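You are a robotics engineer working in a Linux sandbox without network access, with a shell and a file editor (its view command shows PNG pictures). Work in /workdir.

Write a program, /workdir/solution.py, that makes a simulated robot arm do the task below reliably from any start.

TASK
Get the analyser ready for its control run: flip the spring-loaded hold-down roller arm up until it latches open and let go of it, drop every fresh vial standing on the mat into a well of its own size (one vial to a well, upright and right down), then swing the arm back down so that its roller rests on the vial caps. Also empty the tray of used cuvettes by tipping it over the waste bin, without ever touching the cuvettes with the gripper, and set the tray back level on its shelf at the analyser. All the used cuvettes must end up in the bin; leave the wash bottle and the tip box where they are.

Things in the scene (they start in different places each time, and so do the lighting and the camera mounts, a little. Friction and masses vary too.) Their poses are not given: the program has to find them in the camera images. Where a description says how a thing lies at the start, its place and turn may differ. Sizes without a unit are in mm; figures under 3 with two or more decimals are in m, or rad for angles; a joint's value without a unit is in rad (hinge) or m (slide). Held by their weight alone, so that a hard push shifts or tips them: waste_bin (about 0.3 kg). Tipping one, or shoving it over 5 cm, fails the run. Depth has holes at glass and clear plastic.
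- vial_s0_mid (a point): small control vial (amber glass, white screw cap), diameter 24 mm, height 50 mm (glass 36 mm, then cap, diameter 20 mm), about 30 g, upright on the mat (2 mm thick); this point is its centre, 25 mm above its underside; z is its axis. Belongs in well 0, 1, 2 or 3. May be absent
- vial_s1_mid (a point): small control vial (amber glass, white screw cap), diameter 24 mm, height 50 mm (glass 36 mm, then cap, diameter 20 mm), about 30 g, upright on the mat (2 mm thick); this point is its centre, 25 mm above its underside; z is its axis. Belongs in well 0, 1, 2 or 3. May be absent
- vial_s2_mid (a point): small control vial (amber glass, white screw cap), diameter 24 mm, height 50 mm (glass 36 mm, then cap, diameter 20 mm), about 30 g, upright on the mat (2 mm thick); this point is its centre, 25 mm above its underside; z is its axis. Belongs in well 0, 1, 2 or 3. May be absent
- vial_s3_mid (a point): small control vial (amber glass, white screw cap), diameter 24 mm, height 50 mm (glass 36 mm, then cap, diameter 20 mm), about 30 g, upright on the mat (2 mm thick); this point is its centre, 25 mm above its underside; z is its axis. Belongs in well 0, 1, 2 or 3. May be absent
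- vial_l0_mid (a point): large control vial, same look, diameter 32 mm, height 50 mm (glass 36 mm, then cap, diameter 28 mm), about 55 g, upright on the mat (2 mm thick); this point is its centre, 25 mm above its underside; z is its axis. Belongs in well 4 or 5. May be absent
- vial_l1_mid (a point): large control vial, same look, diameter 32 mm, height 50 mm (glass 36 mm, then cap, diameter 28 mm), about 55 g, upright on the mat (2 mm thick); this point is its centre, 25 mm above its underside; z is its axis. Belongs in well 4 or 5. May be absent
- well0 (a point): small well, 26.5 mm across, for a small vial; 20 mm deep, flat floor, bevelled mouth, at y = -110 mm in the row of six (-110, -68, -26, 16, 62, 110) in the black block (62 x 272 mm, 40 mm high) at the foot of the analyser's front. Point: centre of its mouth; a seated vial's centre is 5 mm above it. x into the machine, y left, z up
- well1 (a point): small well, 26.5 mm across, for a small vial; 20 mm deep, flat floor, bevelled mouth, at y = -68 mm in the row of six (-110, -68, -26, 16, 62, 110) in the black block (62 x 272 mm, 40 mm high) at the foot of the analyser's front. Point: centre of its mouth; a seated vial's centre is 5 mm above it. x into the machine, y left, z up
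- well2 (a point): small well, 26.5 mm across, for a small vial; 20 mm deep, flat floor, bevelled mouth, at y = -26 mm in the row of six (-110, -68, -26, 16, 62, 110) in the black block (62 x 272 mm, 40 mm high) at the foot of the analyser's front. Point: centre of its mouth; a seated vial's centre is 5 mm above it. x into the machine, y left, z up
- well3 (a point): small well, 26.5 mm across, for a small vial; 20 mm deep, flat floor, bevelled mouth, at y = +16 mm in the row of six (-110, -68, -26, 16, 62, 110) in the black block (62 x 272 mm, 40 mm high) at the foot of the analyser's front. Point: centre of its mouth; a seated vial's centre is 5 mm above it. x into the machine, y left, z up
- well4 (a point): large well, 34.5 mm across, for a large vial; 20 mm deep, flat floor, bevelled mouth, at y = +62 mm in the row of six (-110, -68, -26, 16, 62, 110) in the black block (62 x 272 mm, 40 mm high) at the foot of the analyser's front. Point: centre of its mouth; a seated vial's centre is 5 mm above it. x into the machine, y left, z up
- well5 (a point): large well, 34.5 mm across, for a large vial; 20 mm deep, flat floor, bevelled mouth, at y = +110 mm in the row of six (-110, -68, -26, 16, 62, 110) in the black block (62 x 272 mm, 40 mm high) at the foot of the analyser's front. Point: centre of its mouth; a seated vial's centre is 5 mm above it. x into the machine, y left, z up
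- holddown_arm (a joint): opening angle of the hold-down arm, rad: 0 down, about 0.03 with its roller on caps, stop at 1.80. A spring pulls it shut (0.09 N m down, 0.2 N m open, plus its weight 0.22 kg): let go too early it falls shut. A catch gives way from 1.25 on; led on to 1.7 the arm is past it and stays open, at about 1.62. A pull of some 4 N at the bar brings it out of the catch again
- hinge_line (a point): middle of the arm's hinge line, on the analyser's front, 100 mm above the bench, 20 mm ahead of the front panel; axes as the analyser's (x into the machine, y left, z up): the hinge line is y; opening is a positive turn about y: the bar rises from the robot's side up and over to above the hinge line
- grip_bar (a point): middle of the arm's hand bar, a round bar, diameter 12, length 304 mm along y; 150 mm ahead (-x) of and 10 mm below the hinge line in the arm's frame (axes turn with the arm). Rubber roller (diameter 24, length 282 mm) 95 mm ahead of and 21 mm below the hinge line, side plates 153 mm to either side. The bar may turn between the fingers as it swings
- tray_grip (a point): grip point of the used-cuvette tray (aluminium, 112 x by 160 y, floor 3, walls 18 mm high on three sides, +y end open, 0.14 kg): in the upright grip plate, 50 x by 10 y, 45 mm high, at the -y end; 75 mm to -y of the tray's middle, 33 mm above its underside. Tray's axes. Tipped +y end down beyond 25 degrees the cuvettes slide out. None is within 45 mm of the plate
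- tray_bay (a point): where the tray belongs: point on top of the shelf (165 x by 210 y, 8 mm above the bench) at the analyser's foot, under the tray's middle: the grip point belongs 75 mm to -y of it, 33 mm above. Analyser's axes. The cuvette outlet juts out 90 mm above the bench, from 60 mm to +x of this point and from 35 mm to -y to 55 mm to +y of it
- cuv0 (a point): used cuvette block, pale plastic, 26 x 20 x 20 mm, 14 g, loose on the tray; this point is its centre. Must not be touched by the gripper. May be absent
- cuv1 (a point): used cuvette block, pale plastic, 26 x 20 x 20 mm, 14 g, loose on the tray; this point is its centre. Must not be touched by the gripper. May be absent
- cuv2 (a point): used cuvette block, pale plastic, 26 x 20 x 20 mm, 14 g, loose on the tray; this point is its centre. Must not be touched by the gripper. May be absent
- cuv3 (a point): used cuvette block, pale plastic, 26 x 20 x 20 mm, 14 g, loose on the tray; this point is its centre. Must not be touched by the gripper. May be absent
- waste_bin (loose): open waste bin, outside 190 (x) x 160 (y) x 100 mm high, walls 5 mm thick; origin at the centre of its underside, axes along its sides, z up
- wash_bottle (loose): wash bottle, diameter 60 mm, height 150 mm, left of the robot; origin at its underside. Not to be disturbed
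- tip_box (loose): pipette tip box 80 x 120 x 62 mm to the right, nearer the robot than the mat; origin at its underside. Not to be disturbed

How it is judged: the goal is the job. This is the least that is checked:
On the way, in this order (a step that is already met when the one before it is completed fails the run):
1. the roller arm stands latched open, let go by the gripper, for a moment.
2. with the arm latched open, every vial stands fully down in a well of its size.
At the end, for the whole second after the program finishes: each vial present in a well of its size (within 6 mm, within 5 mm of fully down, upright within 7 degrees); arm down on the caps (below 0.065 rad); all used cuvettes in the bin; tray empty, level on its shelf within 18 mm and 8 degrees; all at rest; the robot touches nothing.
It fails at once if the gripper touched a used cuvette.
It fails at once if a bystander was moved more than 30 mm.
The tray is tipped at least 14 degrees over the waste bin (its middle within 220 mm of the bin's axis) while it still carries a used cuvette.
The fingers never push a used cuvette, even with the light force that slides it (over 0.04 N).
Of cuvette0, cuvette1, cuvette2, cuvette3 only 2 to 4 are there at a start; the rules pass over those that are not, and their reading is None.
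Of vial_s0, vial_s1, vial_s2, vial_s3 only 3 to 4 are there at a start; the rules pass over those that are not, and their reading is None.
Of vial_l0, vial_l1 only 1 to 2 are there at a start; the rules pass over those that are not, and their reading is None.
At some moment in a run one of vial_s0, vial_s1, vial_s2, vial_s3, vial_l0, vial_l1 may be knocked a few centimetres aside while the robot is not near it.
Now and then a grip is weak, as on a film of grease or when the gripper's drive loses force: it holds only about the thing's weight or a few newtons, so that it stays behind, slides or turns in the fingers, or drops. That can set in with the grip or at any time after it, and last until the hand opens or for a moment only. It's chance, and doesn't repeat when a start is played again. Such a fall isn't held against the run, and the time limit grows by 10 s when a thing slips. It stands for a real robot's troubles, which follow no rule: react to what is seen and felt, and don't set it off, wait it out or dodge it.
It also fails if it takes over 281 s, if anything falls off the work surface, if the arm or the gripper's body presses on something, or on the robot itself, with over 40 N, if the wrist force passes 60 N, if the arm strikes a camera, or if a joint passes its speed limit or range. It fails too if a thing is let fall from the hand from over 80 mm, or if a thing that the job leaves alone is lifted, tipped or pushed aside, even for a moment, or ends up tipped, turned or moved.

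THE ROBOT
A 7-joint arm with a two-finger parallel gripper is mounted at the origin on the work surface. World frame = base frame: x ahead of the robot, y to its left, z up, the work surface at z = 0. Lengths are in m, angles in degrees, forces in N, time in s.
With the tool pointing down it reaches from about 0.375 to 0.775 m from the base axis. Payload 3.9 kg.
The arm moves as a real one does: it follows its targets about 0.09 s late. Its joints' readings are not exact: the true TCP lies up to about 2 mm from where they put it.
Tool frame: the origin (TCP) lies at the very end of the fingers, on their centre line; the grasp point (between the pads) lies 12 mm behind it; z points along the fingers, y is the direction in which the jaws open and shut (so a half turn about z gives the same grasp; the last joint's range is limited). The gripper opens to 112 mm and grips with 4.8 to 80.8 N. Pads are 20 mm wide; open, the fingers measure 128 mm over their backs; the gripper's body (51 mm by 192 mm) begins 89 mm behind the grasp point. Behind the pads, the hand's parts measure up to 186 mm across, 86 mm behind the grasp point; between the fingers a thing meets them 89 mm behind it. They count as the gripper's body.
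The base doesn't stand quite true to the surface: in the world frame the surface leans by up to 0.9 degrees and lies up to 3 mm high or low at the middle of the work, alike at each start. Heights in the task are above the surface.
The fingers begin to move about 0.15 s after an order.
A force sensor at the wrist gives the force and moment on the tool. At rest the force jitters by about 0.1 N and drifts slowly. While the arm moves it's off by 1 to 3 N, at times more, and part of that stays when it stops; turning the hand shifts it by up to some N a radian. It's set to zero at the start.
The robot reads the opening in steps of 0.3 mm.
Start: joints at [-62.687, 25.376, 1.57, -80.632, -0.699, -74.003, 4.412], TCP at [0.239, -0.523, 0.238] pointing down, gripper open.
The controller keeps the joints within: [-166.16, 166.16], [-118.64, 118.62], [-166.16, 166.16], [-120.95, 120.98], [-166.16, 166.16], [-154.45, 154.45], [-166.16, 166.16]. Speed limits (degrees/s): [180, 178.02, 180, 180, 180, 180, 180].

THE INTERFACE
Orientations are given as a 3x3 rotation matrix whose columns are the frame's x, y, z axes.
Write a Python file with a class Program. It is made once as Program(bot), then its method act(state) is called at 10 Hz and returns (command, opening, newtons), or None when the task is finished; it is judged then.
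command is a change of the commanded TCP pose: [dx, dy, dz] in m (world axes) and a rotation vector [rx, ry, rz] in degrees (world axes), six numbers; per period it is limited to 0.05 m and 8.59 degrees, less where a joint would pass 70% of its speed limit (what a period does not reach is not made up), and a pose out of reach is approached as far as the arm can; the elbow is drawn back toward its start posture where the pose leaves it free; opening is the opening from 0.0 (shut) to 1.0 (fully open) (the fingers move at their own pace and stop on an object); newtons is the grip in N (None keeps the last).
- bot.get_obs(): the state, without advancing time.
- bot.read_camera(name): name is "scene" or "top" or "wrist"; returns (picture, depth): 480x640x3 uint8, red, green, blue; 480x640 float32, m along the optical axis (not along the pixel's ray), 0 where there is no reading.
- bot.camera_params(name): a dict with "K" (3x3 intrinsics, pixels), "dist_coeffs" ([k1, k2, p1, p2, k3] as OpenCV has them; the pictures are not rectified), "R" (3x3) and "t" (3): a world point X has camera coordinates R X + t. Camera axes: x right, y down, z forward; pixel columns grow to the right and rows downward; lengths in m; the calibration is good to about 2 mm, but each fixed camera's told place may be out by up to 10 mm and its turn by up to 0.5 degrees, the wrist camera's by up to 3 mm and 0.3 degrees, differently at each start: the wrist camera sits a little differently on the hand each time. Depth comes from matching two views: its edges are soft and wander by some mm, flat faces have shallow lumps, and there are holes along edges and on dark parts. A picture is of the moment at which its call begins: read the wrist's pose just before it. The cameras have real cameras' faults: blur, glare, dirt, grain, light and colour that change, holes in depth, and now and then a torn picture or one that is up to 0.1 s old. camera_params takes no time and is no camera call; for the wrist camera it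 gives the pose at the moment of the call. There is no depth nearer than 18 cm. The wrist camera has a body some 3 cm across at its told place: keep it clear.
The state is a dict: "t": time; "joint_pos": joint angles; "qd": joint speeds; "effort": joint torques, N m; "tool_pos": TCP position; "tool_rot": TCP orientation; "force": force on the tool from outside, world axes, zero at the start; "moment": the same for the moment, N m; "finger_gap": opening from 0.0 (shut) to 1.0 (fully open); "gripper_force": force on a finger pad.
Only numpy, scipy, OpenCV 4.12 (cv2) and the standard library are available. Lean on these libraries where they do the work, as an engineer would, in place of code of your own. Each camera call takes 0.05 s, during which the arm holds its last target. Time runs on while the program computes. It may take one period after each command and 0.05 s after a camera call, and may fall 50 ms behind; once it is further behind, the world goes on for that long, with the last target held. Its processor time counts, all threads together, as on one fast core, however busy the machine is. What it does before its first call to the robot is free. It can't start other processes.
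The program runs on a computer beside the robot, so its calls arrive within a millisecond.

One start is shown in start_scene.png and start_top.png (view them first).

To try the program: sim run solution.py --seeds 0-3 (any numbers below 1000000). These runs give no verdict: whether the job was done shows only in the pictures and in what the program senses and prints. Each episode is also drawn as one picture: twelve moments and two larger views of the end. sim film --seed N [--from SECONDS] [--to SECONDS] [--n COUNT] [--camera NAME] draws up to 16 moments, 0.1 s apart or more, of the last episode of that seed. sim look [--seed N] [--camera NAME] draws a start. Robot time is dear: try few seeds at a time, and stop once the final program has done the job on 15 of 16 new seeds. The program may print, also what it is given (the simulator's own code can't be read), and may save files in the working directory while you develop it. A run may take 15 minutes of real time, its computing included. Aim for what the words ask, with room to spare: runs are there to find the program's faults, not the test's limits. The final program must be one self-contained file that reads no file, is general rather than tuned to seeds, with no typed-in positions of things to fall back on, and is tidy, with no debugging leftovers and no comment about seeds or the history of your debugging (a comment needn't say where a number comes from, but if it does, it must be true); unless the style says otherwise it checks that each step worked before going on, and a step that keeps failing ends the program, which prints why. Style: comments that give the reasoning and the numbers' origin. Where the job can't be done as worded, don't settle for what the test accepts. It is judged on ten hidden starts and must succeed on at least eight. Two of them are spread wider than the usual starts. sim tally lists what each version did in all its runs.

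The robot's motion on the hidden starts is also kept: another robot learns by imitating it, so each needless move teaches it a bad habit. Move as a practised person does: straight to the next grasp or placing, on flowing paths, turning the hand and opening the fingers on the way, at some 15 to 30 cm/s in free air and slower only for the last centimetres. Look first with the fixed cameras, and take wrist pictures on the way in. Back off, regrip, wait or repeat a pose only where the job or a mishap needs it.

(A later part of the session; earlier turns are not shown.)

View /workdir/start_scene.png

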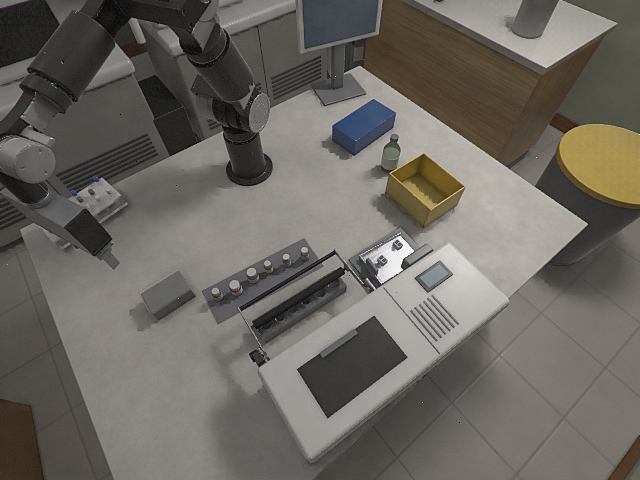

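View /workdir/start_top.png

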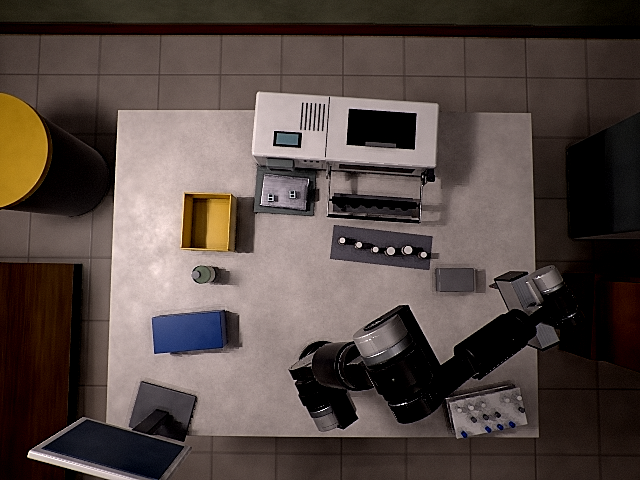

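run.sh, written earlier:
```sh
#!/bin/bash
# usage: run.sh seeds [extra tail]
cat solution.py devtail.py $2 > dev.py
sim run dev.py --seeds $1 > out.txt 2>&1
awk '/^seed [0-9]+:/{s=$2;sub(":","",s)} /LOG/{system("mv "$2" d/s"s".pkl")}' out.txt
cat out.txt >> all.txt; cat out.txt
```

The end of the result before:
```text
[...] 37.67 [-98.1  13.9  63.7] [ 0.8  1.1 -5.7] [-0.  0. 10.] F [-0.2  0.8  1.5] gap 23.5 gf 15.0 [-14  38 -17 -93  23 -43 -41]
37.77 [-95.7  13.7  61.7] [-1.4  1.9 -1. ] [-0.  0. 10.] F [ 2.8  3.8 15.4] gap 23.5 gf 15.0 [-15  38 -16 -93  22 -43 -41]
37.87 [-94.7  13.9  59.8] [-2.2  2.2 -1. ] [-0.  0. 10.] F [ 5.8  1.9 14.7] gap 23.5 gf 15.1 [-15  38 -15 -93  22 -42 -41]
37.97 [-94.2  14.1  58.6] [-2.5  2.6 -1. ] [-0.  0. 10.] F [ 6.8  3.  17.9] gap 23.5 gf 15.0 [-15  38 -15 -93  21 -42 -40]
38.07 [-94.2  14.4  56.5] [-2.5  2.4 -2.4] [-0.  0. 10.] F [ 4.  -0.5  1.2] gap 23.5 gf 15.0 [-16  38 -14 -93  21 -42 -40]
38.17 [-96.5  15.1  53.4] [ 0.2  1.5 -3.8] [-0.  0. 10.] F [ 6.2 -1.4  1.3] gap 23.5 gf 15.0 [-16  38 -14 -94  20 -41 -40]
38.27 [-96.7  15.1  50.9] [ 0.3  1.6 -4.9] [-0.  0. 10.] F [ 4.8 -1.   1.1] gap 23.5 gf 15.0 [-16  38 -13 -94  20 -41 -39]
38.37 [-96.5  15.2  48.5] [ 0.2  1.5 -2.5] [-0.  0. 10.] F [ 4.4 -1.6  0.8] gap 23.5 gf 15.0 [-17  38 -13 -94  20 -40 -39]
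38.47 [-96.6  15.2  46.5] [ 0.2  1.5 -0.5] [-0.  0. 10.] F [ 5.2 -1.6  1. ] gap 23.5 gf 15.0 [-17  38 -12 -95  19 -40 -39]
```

```bash
cd /workdir && cat -n solution.py | sed -n 1,560p
```

```bash
cd /workdir && cat -n solution.py | sed -n 560,1100p; cat ed.py run.sh
```

```text
     1	"""Get the analyser ready: open the roller arm, load the vials, close the arm, empty the tray.
     2	
     3	All planning is done in the analyser's frame: origin on the bench under the middle of the hinge
     4	line, x into the machine, y left, z normal to the bench.  The fixed cameras place that frame to
     5	about a centimetre; wrist pictures taken on the way to each grasp supply the last millimetres.
     6	
     7	A hand pose is six numbers: the TCP's x, y, z, then yaw, roll and tilt (see hand_rot).
     8	The job is one generator that yields a command per control period.  Units: m, rad, N, s.
     9	"""
    10	from collections import namedtuple
    11	from itertools import product
    12	
    13	import cv2
    14	import numpy as np
    15	from scipy import ndimage
    16	from scipy.optimize import least_squares
    17	from scipy.spatial.transform import Rotation
    18	from scipy.special import expit
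    19	
    20	cv2.setNumThreads(1)  # processor time counts for all threads together, so more of them gain nothing
    21	
    22	# ---- Sizes from the task description ----
    23	DT, MAX_GAP = 0.1, 0.112
    24	HINGE_Z, PANEL_X = 0.100, 0.020
    25	BAR, BAR_DIA = np.array([-0.150, -0.010]), 0.012  # x, z from the hinge line with the arm down
    26	ROLLER_X = -0.095
    27	LATCHED, PAST_CATCH = 1.62, 1.72                  # the catch is passed at 1.70, the stop is at 1.80
    28	OVER_CAPS = 0.055                                 # let go here, the roller sinks 2 mm onto the caps
    29	WELL_X = ROLLER_X                                 # the roller comes down on the row of wells
    30	WELL_Y = np.array([-0.110, -0.068, -0.026, 0.016, 0.062, 0.110])
    31	SMALL, LARGE, VIAL_HEIGHT, MAT_Z = 0.024, 0.032, 0.050, 0.002
    32	WELL_FOR = np.array([SMALL] * 4 + [LARGE] * 2)    # each well is 2.5 mm wider than its vial
    33	BLOCK_SIZE, BLOCK_Z, WELL_FLOOR = (0.062, 0.272), 0.040, 0.020
    34	BIN_SIZE, BIN_Z = (0.190, 0.160), 0.100
    35	SHELF_Z, PLATE_SIZE, PLATE_HEIGHT = 0.008, (0.050, 0.010), 0.045
    36	PLATE_TO_MIDDLE, PLATE_TO_LIP = 0.075, 0.155
    37	
    38	# ---- The analyser's own build, measured in depth pictures, in its frame ----
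    39	LID_SIZE, LID_Z, LID_CENTRE = (0.213, 0.592), 0.150, np.array([0.126, 0.111])
    40	BAY = np.array([-0.074, 0.308])
    41	
    42	# ---- The robot: link lengths fitted to its joint readings ----
    43	SHOULDER = np.array([0.0, 0.0, 0.277])
    44	UPPER_ARM, FOREARM, HAND_LENGTH = 0.466, 0.387, 0.351
    45	# Shoulder-to-wrist distance: the elbow meets its limit at 0.425 and is straight at 0.85.
    46	NEAR_REACH, FAR_REACH = 0.435, 0.81
    47	# Gripper body, wrist camera and wrist as (centre, size) boxes in the tool frame.
    48	HAND_BOXES = [((0, 0, -0.150), (0.051, 0.192, 0.100)),
    49	              ((0.079, 0.023, -0.190), (0.040, 0.040, 0.040)),
    50	              ((0, 0, -0.300), (0.110, 0.110, 0.200))]
    51	# Aim at the wells this far off their measured place.  y: where their middles were felt to be with a
    52	# held vial.  x: the arm runs about 0.8 mm ahead of its target while descending there.
    53	WELL_BIAS = np.array([-0.0007, -0.0010])
    54	FINGER_ROW = 275  # the finger tips reach up to about this row of the wrist picture
    55	
    56	# ---- Choices ----
    57	FAST, NEAR, LOOK_SPEED, SLOW = 0.28, 0.12, 0.09, 0.04
    58	ACCEL = 0.7        # far below the 0.3 g or so that would slide cuvettes on the tray
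    59	TURN_RADIUS = 0.2  # a turn counts as travel at this radius, so FAST is also 80 degrees/s
    60	# The camera stands 79 mm ahead of the fingers and 190 mm up: over a well an upright hand would
    61	# put it on the open arm's bar.  Leaning the hand back by 10 degrees leaves some 25 mm between them.
    62	TILT = np.radians(10)
    63	CARRY_Z = 0.108        # a held vial's centre: its base then clears seated caps (70 mm) by 13 mm
    64	TRAY_GRIP_Z = 0.012    # finger tips above the tray's underside: deep, as the pads bear its moment
    65	TIP_ANGLE = np.radians(35)  # 10 degrees more than the cuvettes need
    66	# Grip forces, and the pad force below which a grip is not trusted.  Vial and bar are held lightly
    67	# so that they give in the fingers rather than jam; the tray hangs 75 mm out from its plate.
    68	Grip = namedtuple("Grip", "newtons least")
    69	VIAL_GRIP, BAR_GRIP, TRAY_GRIP = Grip(15.0, 3.0), Grip(12.0, 5.0), Grip(70.0, 25.0)
    70	TRIES = 4
    71	
    72	UP = np.array([0.0, 0.0, 1.0])
    73	DOWN = np.diag([1.0, -1.0, -1.0])
    74	Vial = namedtuple("Vial", "centre dia axis", defaults=(UP,))  # the axis points to the cap
    75	Leg = namedtuple("Leg", "goal speed blend", defaults=(FAST, 0.03))
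    76	
    77	
    78	class Failure(Exception):
    79	    """A step cannot be done; the program stops and prints the reason."""
    80	
    81	
    82	# ======================================== Geometry ========================================
    83	
    84	def turn2(angle):
    85	    return np.array([[np.cos(angle), -np.sin(angle)], [np.sin(angle), np.cos(angle)]])
    86	
    87	
    88	def pose(x, y, z, yaw=0.0, roll=0.0, tilt=0.0):
    89	    return np.array([x, y, z, yaw, roll, tilt], float)
    90	
    91	
    92	def hand_rot(q):
    93	    """With all angles 0 the hand points down, jaws along y, camera towards +x.
    94	
    95	    Roll turns it about x; tilt leans it back about the jaws' axis, away from the camera's side.
    96	    """
    97	    return Rotation.from_euler("ZXY", [q[3], q[4], -q[5]]).as_matrix() @ DOWN
    98	
    99	
   100	def backed_off(q, distance):
   101	    return q - pose(*hand_rot(q)[:, 2] * distance)
   102	
   103	
   104	def raised(q, height):
   105	    return q + pose(0, 0, height)
   106	
   107	
   108	def at_height(q, z):
   109	    return raised(q, z - q[2])
   110	
   111	
   112	def box_distance(p, size):
   113	    """Signed distance of points from a box centred on the origin."""
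   114	    d = np.abs(p) - np.divide(size, 2)
   115	    return np.linalg.norm(np.maximum(d, 0), axis=-1) + np.minimum(d.max(axis=-1), 0)
   116	
   117	
   118	def placed(xy, where):
   119	    """Points as seen from a thing lying at where = (x, y, yaw)."""
   120	    return (xy - where[:2]) @ turn2(where[2])
   121	
   122	
   123	class Frame:
   124	    """A frame given by its rotation and origin in the world."""
   125	
   126	    def __init__(self, rot=np.eye(3), origin=np.zeros(3)):
   127	        self.rot, self.origin = rot, origin
   128	
   129	    def local(self, p):
   130	        return (p - self.origin) @ self.rot
   131	
   132	    def world(self, p):
   133	        return p @ self.rot.T + self.origin
   134	
   135	    def moved(self, x, y, yaw):
   136	        return Frame(self.rot @ Rotation.from_euler("z", yaw).as_matrix(), self.world(np.array([x, y, 0])))
   137	
   138	    def levelled(self, plane):
   139	        """The frame laid into the nearly level plane z = a x + b y + c."""
   140	        a, b, c = plane
   141	        return Frame(self.rot @ Rotation.from_rotvec([b, -a, 0]).as_matrix(), self.world(c * UP))
   142	
   143	
   144	def box_points(low, high, spacing):
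   145	    axes = [np.linspace(a, b, int((b - a) / spacing) + 2) for a, b in zip(low, high)]
   146	    return np.stack(np.meshgrid(*axes), axis=-1).reshape(-1, 3)
   147	
   148	
   149	# What the hand must keep clear of while the arm is open: block, casing, outlet, shelf with tray, arm.
   150	ANALYSER_POINTS = np.vstack([
   151	    box_points((WELL_X - 0.031, -0.136, 0.010), (WELL_X + 0.031, 0.136, BLOCK_Z), 0.009),
   152	    box_points((PANEL_X, -0.185, 0.030), (0.120, 0.407, LID_Z), 0.018),
   153	    box_points((BAY[0] + 0.060, BAY[1] - 0.035, 0.090), (PANEL_X, BAY[1] + 0.055, LID_Z), 0.018),
   154	    box_points((BAY[0] - 0.070, BAY[1] - 0.090, 0.010), (0.0, BAY[1] + 0.100, 0.055), 0.018),
   155	    box_points((-0.030, -0.165, 0.180), (0.005, 0.165, 0.256), 0.018),
   156	    box_points((-0.025, -0.195, 0.075), (PANEL_X, -0.150, 0.180), 0.018),
   157	    box_points((-0.025, 0.150, 0.075), (PANEL_X, 0.170, 0.180), 0.018)])
   158	
   159	
   160	def vial_points(vial):
   161	    """Points on a vial's surface; one of unknown size is taken to be large."""
   162	    radius = (vial.dia or LARGE) / 2
   163	    rings = [(radius, -0.020), (radius, -0.005), (radius, 0.011), (radius - 0.002, 0.025)]
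   164	    points = [[r * np.cos(a), r * np.sin(a), z] for r, z in rings for a in np.arange(16) * np.pi / 8]
   165	    return vial.centre + Rotation.align_vectors(vial.axis, UP)[0].apply(points)
   166	
   167	
   168	def resting_height(dia, axis):
   169	    """Height of a vial's centre above its lowest point."""
   170	    return VIAL_HEIGHT / 2 * abs(axis[2]) + dia / 2 * np.hypot(*axis[:2])
   171	
   172	
   173	def hand_clearance(q, gap, points):
   174	    """Distance from the hand to the nearest point.  The fingers thicken away from their tips."""
   175	    p = (points - q[:3]) @ hand_rot(q)
   176	    fingers = [((0, side * (gap + thick) / 2, z), (width, thick, length)) for side in (-1, 1)
   177	               for z, width, thick, length in ((-0.013, 0.020, 0.009, 0.026), (-0.063, 0.024, 0.014, 0.074))]
   178	    return min(box_distance(p - centre, size).min() for centre, size in fingers + HAND_BOXES)
   179	
   180	
   181	def bar_pose(angle):
   182	    """The upright hand across the bar.  With the tips 14 mm past its axis it is near the pads' middle."""
   183	    x, z = turn2(-angle) @ BAR
   184	    return pose(x, 0, HINGE_Z + z - 0.014, -np.pi / 2)
   185	
   186	
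   187	def plan_path(start, legs, start_speed, end_speed):
   188	    """One pose per period along straight legs with rounded corners, within speed and ACCEL limits."""
   189	    scale = np.array([1, 1, 1] + [TURN_RADIUS] * 3)
   190	    corners = [leg.goal * scale for leg in legs]
   191	    points, limits = [start * scale], [start_speed]
   192	    for leg, corner, following in zip(legs, corners, corners[1:] + corners[-1:]):
   193	        back, onward = points[-1] - corner, following - corner
   194	        length, next_length = np.linalg.norm(back) + 1e-9, np.linalg.norm(onward) + 1e-9
   195	        after = min(leg.blend, next_length / 2)
   196	        before = min(leg.blend, length) if after > 1e-4 else 0.0
   197	        enter, leave = corner + back * before / length, corner + onward * after / next_length
   198	        points += list(np.linspace(points[-1], enter, int((length - before) / 0.001) + 2)[1:])
   199	        if before:
   200	            u = np.linspace(0, 1, int((before + after) / 0.001) + 2)[1:, None]
   201	            points += list((1 - u) ** 2 * enter + 2 * u * (1 - u) * corner + u ** 2 * leave)
   202	        limits += [leg.speed] * (len(points) - len(limits))
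   203	    keep = np.r_[True, np.linalg.norm(np.diff(points, axis=0), axis=1) > 1e-7]
   204	    points, limits = np.array(points)[keep], np.array(limits)[keep]
   205	    if len(points) < 3:
   206	        return [legs[-1].goal]
   207	    step = np.linalg.norm(np.diff(points, axis=0), axis=1)
   208	    heading = np.diff(points, axis=0) / step[:, None]
   209	    bend = np.linalg.norm(np.diff(heading, axis=0), axis=1) / np.maximum(step[1:], 0.001)
   210	    limits[1:-1] = np.minimum(limits[1:-1], np.maximum(np.sqrt(1.5 * ACCEL / (bend + 1e-9)), SLOW))
   211	    limits[-1] = end_speed
   212	    # Speed squared may change by at most 2 * ACCEL * distance: one pass forwards, one backwards.
   213	    s = 2 * ACCEL * np.r_[0, np.cumsum(step)]
   214	    speed = np.sqrt(np.minimum(np.minimum.accumulate(limits ** 2 - s) + s,
   215	                               np.minimum.accumulate((limits ** 2 + s)[::-1])[::-1] - s).clip(0))
   216	    t = np.r_[0, np.cumsum(2 * step / (speed[1:] + speed[:-1]))]
   217	    ticks = np.linspace(0, t[-1], max(1, int(np.ceil(t[-1] / DT - 0.2))) + 1)[1:]
   218	    return np.column_stack([np.interp(ticks, t, column) for column in points.T]) / scale
   219	
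   220	
   221	# ======================================= Perception =======================================
   222	
   223	class View:
   224	    """One picture with a 3-D point per pixel (NaN where depth has a hole) in a chosen frame."""
   225	
   226	    def __init__(self, rgb, depth, rays, rot, eye):
   227	        self.rgb, self.rays, self.rot, self.eye = rgb, rays, rot, eye
   228	        self.depth = np.where(depth > 0, depth, np.nan)
   229	
   230	    def set_frame(self, frame):
   231	        self.dirs = self.rays @ (self.rot @ frame.rot).astype(np.float32)
   232	        self.origin = frame.local(self.eye).astype(np.float32)
   233	        self.points = self.origin + self.dirs * self.depth[..., None]
   234	        self.x, self.y, self.z = np.moveaxis(self.points, -1, 0)
   235	        return self
   236	
   237	    def shift(self, offset):
   238	        self.origin += offset
   239	        self.points += offset
   240	
   241	    def on_plane(self, z):
   242	        """Where each pixel's ray meets the level plane at height z: defined even in depth holes."""
   243	        return self.origin[:2] + self.dirs[..., :2] * ((np.float32(z) - self.origin[2]) / self.dirs[..., 2:])
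   244	
   245	    def bench_plane(self):
   246	        """Plane of the bench.  The band narrows until even the 2 mm mat is left out."""
   247	        p = self.points[::6, ::6].reshape(-1, 3)
   248	        p = p[np.abs(p[:, 2]) < 0.035]
   249	        if len(p) < 200:
   250	            return None
   251	        design = np.c_[p[:, :2], np.ones(len(p))]
   252	        plane = np.array([0, 0, np.median(p[:, 2])])
   253	        for band in (0.015, 0.008, 0.005, 0.003, 0.002, 0.0012, 0.001, 0.001):
   254	            near = np.abs(design @ plane - p[:, 2]) < band
   255	            plane = np.linalg.lstsq(design[near], p[near, 2], rcond=None)[0]
   256	        return plane
   257	
   258	
   259	def morph(mask, operation, size):
   260	    return cv2.morphologyEx(mask.astype(np.uint8), operation, np.ones((size, size), np.uint8)) > 0
   261	
   262	
   263	def tidy(mask, size=3):
   264	    return morph(morph(mask, cv2.MORPH_CLOSE, size), cv2.MORPH_OPEN, size)
   265	
   266	
   267	def blobs(mask, least, bridge=1):
   268	    """Pixel indices of the mask's groups, largest first; gaps narrower than bridge don't part them."""
   269	    labels = ndimage.label(morph(mask, cv2.MORPH_DILATE, bridge))[0] * mask
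   270	    groups = ndimage.value_indices(labels, ignore_value=0).values()
   271	    return sorted((g for g in groups if len(g[0]) >= least), key=lambda g: -len(g[0]))
   272	
   273	
   274	def fit_outline(xy, inside, distance, start, blurs):
   275	    """Lay a known outline (a signed distance function) over points marked inside or outside.
   276	
   277	    Single depth edges wander, but the whole outline averages that out.  Returns (x, y, yaw) and
   278	    the share of the points near the outline that lie on its wrong side.
   279	    """
   280	    where = np.array(start, float)
< truncated lines 281-313 >
..., yaw) of the bin from its yellow walls, taken from all the views together."""
   314	    walls = []
   315	    for view in views:
   316	        red, green, blue = np.moveaxis(cv2.blur(view.rgb, (3, 3)).astype(np.float32), -1, 0)
   317	        yellow = (blue < 0.6 * np.minimum(red, green)) & (red > 0.8 * green)
   318	        found = blobs(yellow & (view.z > 0.03) & (view.z < BIN_Z + 0.01), 200, bridge=9)
   319	        walls += [view.points[pixels][::3, :2] for pixels in found[:1]]
   320	    if not walls:
   321	        return None
   322	    xy = np.vstack(walls)
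   323	    centre = np.percentile(xy, [3, 97], axis=0).mean(axis=0)
   324	    mid_wall = np.subtract(BIN_SIZE, 0.005)
   325	    best = min((least_squares(lambda w: box_distance(placed(xy, w), mid_wall), [*centre, yaw],
   326	                              loss="soft_l1", f_scale=0.004, x_scale=[0.01, 0.01, 0.1], ftol=1e-3)
   327	                for yaw in (-0.5, 0.0, 0.5, 1.5)), key=lambda fit: fit.cost)
   328	    return best.x if np.median(np.abs(best.fun)) < 0.008 else None
   329	
   330	
   331	def find_caps_from_afar(view):
   332	    """Vials in a fixed camera, where a cap is a bright spot of 6 to 10 pixels at about its height."""
   333	    grey = cv2.cvtColor(view.rgb, cv2.COLOR_RGB2GRAY)
   334	    spot = cv2.GaussianBlur(grey.astype(np.float32), (0, 0), 1.8)
   335	    xy = view.on_plane(MAT_Z + VIAL_HEIGHT)
   336	    x, y = np.moveaxis(xy, -1, 0)
   337	    # In front of the analyser, but not under the arm, where the bench shows as bright spots between dark parts.
   338	    before_block = (x > -0.42) & (x < np.where(y > -0.17, BAR[0] - 0.008, WELL_X)) & (np.abs(y + 0.07) < 0.38)
   339	    peaks = (spot == ndimage.maximum_filter(spot, 9)) & (spot > 1.25 * cv2.medianBlur(grey, 21)) & before_block
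   340	    vials = []
   341	    for row, col in np.argwhere(peaks):
   342	        z = view.z[row - 2:row + 3, col - 2:col + 3]
   343	        if np.sum((z > 0.025) & (z < 0.065)) > max(3, 0.6 * np.isfinite(z).sum()):
   344	            vials.append(Vial(np.array([*xy[row, col], MAT_Z + VIAL_HEIGHT / 2]), None))
   345	    return vials
   346	
   347	
   348	def find_clutter(views, vials):
   349	    """One point per 8 mm cube of what else stands on the bench: bin, bottle, tip box and so on."""
   350	    points = []
   351	    for view in views:
   352	        # Soft depth edges trail false points through the air; they show as steep steps in depth.
   353	        depth = np.nan_to_num(view.depth, nan=9.0)
   354	        smooth = cv2.medianBlur(depth, 3)
   355	        steep = cv2.morphologyEx(smooth, cv2.MORPH_GRADIENT, np.ones((3, 3), np.uint8)) > 0.025
   356	        points.append(view.points[(view.z > 0.025) & (view.z < 0.17) & (np.abs(depth - smooth) < 0.008) & ~steep])
   357	    p = np.vstack(points)
   358	    keep = (p[:, 0] > -0.48) & (box_distance(p[:, :2] - [0.03, LID_CENTRE[1]], (0.46, 0.64)) > 0)  # not the analyser
   359	    for vial in vials:
   360	        keep &= np.linalg.norm(p[:, :2] - vial.centre[:2], axis=1) > 0.04
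   361	    return np.unique(np.round(p[keep] / 0.008), axis=0) * 0.008
   362	
   363	
   364	def find_camera_error(view):
   365	    """The wrist camera's shift on the hand, from where it sees the open fingers (tool frame).
   366	
   367	    They must appear evenly to either side, with their front faces half a pad's width ahead.
   368	    """
   369	    tips = view.points[(view.z < 0.02) & (np.abs(np.abs(view.y) - 0.060) < 0.012)]
   370	    left, right = tips[tips[:, 1] < 0], tips[tips[:, 1] > 0]
   371	    if min(len(left), len(right)) < 100:
   372	        return None
   373	    return np.array([np.percentile(right[:, 0], 97) - 0.010,
   374	                     np.mean([np.percentile(side[:, 1], [3, 97]) for side in (left, right)]), 0.0])
   375	
   376	
   377	def find_bar(view):
   378	    """Correction (x, 0, yaw) to the frame from the lowered arm's bar; None if the arm isn't down."""
   379	    p = view.points[(np.abs(view.z - (HINGE_Z + BAR[1] + 0.004)) < 0.012) & (np.abs(view.y) < 0.115)]
   380	    # The roller's top is at this height too.  Counting each point again, moved by the
   381	    # distance between the two, makes both vote for the bar.
   382	    votes, edges = np.histogram(np.r_[p[:, 0], p[:, 0] + BAR[0] - ROLLER_X], 35, (BAR[0] - 0.035, BAR[0] + 0.035))
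   383	    x, slope = edges[np.argmax(ndimage.uniform_filter1d(votes, 7))] + 0.001, 0.0
   384	    for band in (0.018, 0.011):
   385	        bar = p[np.abs(p[:, 0] - x - slope * p[:, 1]) < band]
   386	        if len(bar) < 300 or np.ptp(bar[:, 1]) < 0.06:
   387	            return None
   388	        slope, x = np.polyfit(bar[:, 1], bar[:, 0], 1)
   389	    return np.array([x - BAR[0], 0.0, -slope])
   390	
   391	
   392	def block_distance(xy):
   393	    """Signed distance from the block's top face; the bevel makes each well look 2 mm wider."""
   394	    p = xy - [WELL_X, 0]
   395	    wells = (WELL_FOR + 0.0045) / 2 - np.hypot(p[:, :1], p[:, 1:] - WELL_Y)
   396	    return np.maximum(box_distance(p, BLOCK_SIZE), wells.max(axis=1))
   397	
   398	
   399	def find_block(view):
   400	    """Correction (x, y, yaw) to the frame from the block and its wells; None if the roller is on it."""
   401	    if np.sum((np.abs(view.x - WELL_X) < 0.03) & (np.abs(view.z - 0.09) < 0.015) & (np.abs(view.y) < 0.12)) > 1500:
   402	        return None
   403	    xy = view.on_plane(BLOCK_Z)
   404	    top = tidy(np.abs(view.z - BLOCK_Z) < 0.004)
   405	    near = (np.abs(xy[..., 0] - WELL_X) < 0.055) & (np.abs(xy[..., 1]) < 0.175) & ~(view.z > BLOCK_Z + 0.006)
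   406	    if np.sum(top & near) < 3000:
   407	        return None
   408	    ends = np.percentile(xy[top & near], [1, 99], axis=0)
   409	    if np.ptp(ends[:, 1]) < BLOCK_SIZE[1] - 0.03:  # with an end unseen, the fit could be a whole well out
   410	        return None
   411	    start = [*ends.mean(axis=0) - [WELL_X, 0], 0]
   412	    where, misfit = fit_outline(xy[near][::2], top[near][::2], block_distance, start, (0.003, 0.001))
   413	    return where if misfit < 0.3 else None
   414	
   415	
   416	def find_upright(view, base):
   417	    """Vials standing at height base, from their caps (20 or 28 mm across).
   418	
   419	    Glare punches depth holes in the white caps, so a circle is fitted to the corners of the
   420	    remaining points' convex hull, which stay on the rim.
   421	    """
   422	    top = base + VIAL_HEIGHT
   423	    vials = []
   424	    for pixels in blobs(morph(np.abs(view.z - top) < 0.005, cv2.MORPH_OPEN, 3), 120, bridge=17):
   425	        p = view.points[pixels]
   426	        face = np.abs(p[:, 2] - np.median(p[:, 2])) < 0.0025
   427	        hull = cv2.convexHull(p[face, :2] * 1000)  # in mm, as OpenCV's tolerances are made for pixels
   428	        centre, radius = cv2.minEnclosingCircle(hull)
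   429	        if face.mean() < 0.7 or not 8.5 < radius < 17.5 or cv2.contourArea(hull) < 0.68 * np.pi * radius ** 2:
   430	            continue
   431	        x, y, radius = least_squares(lambda c: np.linalg.norm(hull[:, 0] - c[:2], axis=1) - c[2],
   432	                                     [*centre, radius], loss="cauchy", f_scale=0.5, ftol=1e-3).x / 1000
   433	        vials.append(Vial(np.array([x, y, base + VIAL_HEIGHT / 2]), SMALL if radius < 0.0125 else LARGE))
   434	    return vials
   435	
   436	
   437	def vial_distance(p, vial):
   438	    """Distance from the parts of a vial that have depth: label (7 to 28 mm up, as measured) and cap."""
   439	    along = (p - vial.centre) @ vial.axis
   440	    out = np.linalg.norm(p - vial.centre - along[:, None] * vial.axis, axis=1)
   441	    label = np.hypot(out - vial.dia / 2, np.maximum(np.abs(along + 0.0075) - 0.0105, 0))
   442	    cap = np.abs(box_distance(np.c_[out, along - 0.018], (vial.dia - 0.004, 0.014)))
   443	    return np.minimum(label, cap)
   444	
   445	
   446	def find_fallen(view, upright):
   447	    """Vials lying or leaning on the bench or the block, by fitting their shape to what is left over."""
   448	    on_block = (np.abs(view.x - WELL_X) < 0.037) & (np.abs(view.y) < 0.142)
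   449	    on_shelf = (view.x > BAY[0] - 0.075) & (view.y > BAY[1] - 0.110)
   450	    mask = (view.z > np.where(on_block, BLOCK_Z + 0.006, 0.011)) & (view.z < 0.09) & (view.x < 0.012) & ~on_shelf
   451	    for vial in upright:
   452	        mask &= np.hypot(view.x - np.float32(vial.centre[0]), view.y - np.float32(vial.centre[1])) > vial.dia / 2 + 0.005
   453	    fallen = []
   454	    for pixels in blobs(morph(mask, cv2.MORPH_OPEN, 3), 150, bridge=11):
   455	        p = view.points[pixels][::len(pixels[0]) // 250 + 1].astype(float)
   456	        middle = p.mean(axis=0)
   457	        long_axis = np.linalg.svd(p - middle, full_matrices=False)[2][0]
   458	        if not 0.025 < np.ptp(p @ long_axis) < 0.065 or pixels[0].max() > FINGER_ROW:
   459	            continue  # not a vial, or one that the fingers may partly hide
   460	        fits = []
   461	        for dia, sign in product((SMALL, LARGE), (1, -1)):
   462	            def model(w):
   463	                return Vial(w[:3], dia, np.r_[np.cos(w[4]) * turn2(w[3])[:, 0], np.sin(w[4])])
   464	            start = [*(middle - 0.4 * dia * UP), np.arctan2(sign * long_axis[1], sign * long_axis[0]), 0]
   465	            fit = least_squares(lambda w: vial_distance(p, model(w)), start, loss="soft_l1", f_scale=0.001,
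   466	                                x_scale=[0.01] * 3 + [0.3] * 2, ftol=1e-3, max_nfev=25)
   467	            fits.append((np.mean(np.minimum(fit.fun, 0.004)), model(fit.x)))
   468	        misfit, vial = min(fits, key=lambda f: f[0])
   469	        floor = vial.centre[2] - resting_height(vial.dia, vial.axis)
   470	        supported = floor < 0.006 or box_distance(vial.centre[:2] - [WELL_X, 0], BLOCK_SIZE) < 0.015
   471	        if misfit < 0.0013 and floor > -0.004 and supported:
   472	            fallen.append(vial)
   473	    return fallen
   474	
   475	
   476	def agreed(sightings):
   477	    """Vials seen at one place in at least two pictures, which rules out a torn or stale one."""
   478	    rest, vials = [vial for picture in sightings for vial in picture], []
   479	    while rest:
   480	        same = [np.linalg.norm(v.centre - rest[0].centre) < 0.004 and v.dia == rest[0].dia
   481	                and v.axis @ rest[0].axis > 0.95 for v in rest]
   482	        group = [v for v, s in zip(rest, same) if s]
   483	        if len(group) > 1:
   484	            vials.append(group[-1]._replace(centre=np.median([v.centre for v in group], axis=0)))
   485	        rest = [v for v, s in zip(rest, same) if not s]
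   486	    return vials
   487	
   488	
   489	def is_gone(view, vial):
   490	    """True if the view shows bare bench straight through the place of the vial's upper end."""
   491	    end = vial.centre + 0.02 * vial.axis
   492	    z = view.z[::2, ::2][np.linalg.norm(view.on_plane(end[2])[::2, ::2] - end[:2], axis=-1) < 0.007]
   493	    return len(z) > 10 and np.mean(z < 0.008) > 0.7
   494	
   495	
   496	def find_tray(view, expected):
   497	    """(x, y, yaw, underside height, loaded) of the tray, from its plate near expected = (x, y, yaw)."""
   498	    near = np.hypot(view.x - np.float32(expected[0]), view.y - np.float32(expected[1])) < 0.11
   499	    band = near & (view.z > PLATE_HEIGHT - 0.004) & (view.z < PLATE_HEIGHT + SHELF_Z + 0.007)
   500	    for pixels in blobs(morph(band, cv2.MORPH_OPEN, 3), 150, bridge=9):
   501	        top = np.percentile(view.z[pixels], 70)
   502	        face = view.points[pixels][view.z[pixels] > top - 0.003, :2]
   503	        along = np.linalg.svd(face - face.mean(axis=0), full_matrices=False)[2][0]
   504	        if not 0.035 < np.ptp(face @ along) < 0.062:
   505	            continue
   506	        yaw = (np.arctan2(along[1], along[0]) - expected[2] + np.pi / 2) % np.pi - np.pi / 2 + expected[2]
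   507	        xy = view.on_plane(top)
   508	        around = np.linalg.norm(xy - face.mean(axis=0), axis=-1) < 0.04
   509	        where, misfit = fit_outline(xy[around], tidy(np.abs(view.z - top) < 0.004)[around],
   510	                                    lambda p: box_distance(p, PLATE_SIZE), [*face.mean(axis=0), yaw], (0.0015,))
   511	        if misfit < 0.3:
   512	            # A cuvette's top is 23 mm or more above the tray's underside; the walls lie outside this box.
   513	            p = view.points[np.abs(view.z - (top - PLATE_HEIGHT + 0.023)) < 0.009]
   514	            on_tray = box_distance(placed(p[:, :2], where) - [0, 0.09], (0.088, 0.13)) < 0
   515	            return np.array([*where, top - PLATE_HEIGHT, on_tray.sum() > 150])
   516	    return None
   517	
   518	
   519	# ======================================== The robot ========================================
   520	
   521	class Program:
   522	    def __init__(self, bot):
   523	        self.bot = bot
   524	        self.state = None
   525	        self.rays = {}                   # per camera: each pixel's undistorted ray
   526	        self.frame = Frame()
   527	        self.camera_error = np.zeros(3)
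   528	        self.pos = self.rot = None       # the commanded pose, in the world
   529	        self.speed = 0.0                 # of the last commanded step
   530	        self.adrift = False              # whether the controller's target may differ from pos and rot
   531	        self.felt = None                 # the force at the end of the last press
   532	        self.way_out = []                # legs that lead clear of the last release; the next move starts with them
   533	        self.gap_order, self.grip = MAX_GAP, VIAL_GRIP
   534	        self.bin = self.clutter = None
   535	        self.loose = []                  # vials not yet in their wells
   536	        self.spots = []                  # where vials stood at the start: level places to stand one up
   537	        self.seated = set()              # numbers of the filled wells
   538	        self.vial_count = 0
   539	        self.well_offset = WELL_BIAS.copy()  # refined whenever a well pushes a vial aside
   540	        self.job = self.run()
   541	
   542	    def act(self, state):
   543	        self.state = state
   544	        try:
   545	            command = next(self.job, None)
   546	        except Failure as why:
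   547	            self.note(f"stopped: {why}")
   548	            return None
   549	        return None if command is None else (command, self.gap_order / MAX_GAP, self.grip.newtons)
   550	
   551	    def note(self, text):
   552	        print(f"{self.state['t']:5.1f} s  {text}")
   553	
   554	    def run(self):
   555	        self.pos, self.rot = self.state["tool_pos"], self.state["tool_rot"]
   556	        self.survey()
   557	        yield from self.open_arm()
   558	        yield from self.load_vials()
   559	        yield from self.close_arm()
   560	        yield from self.empty_tray()
```

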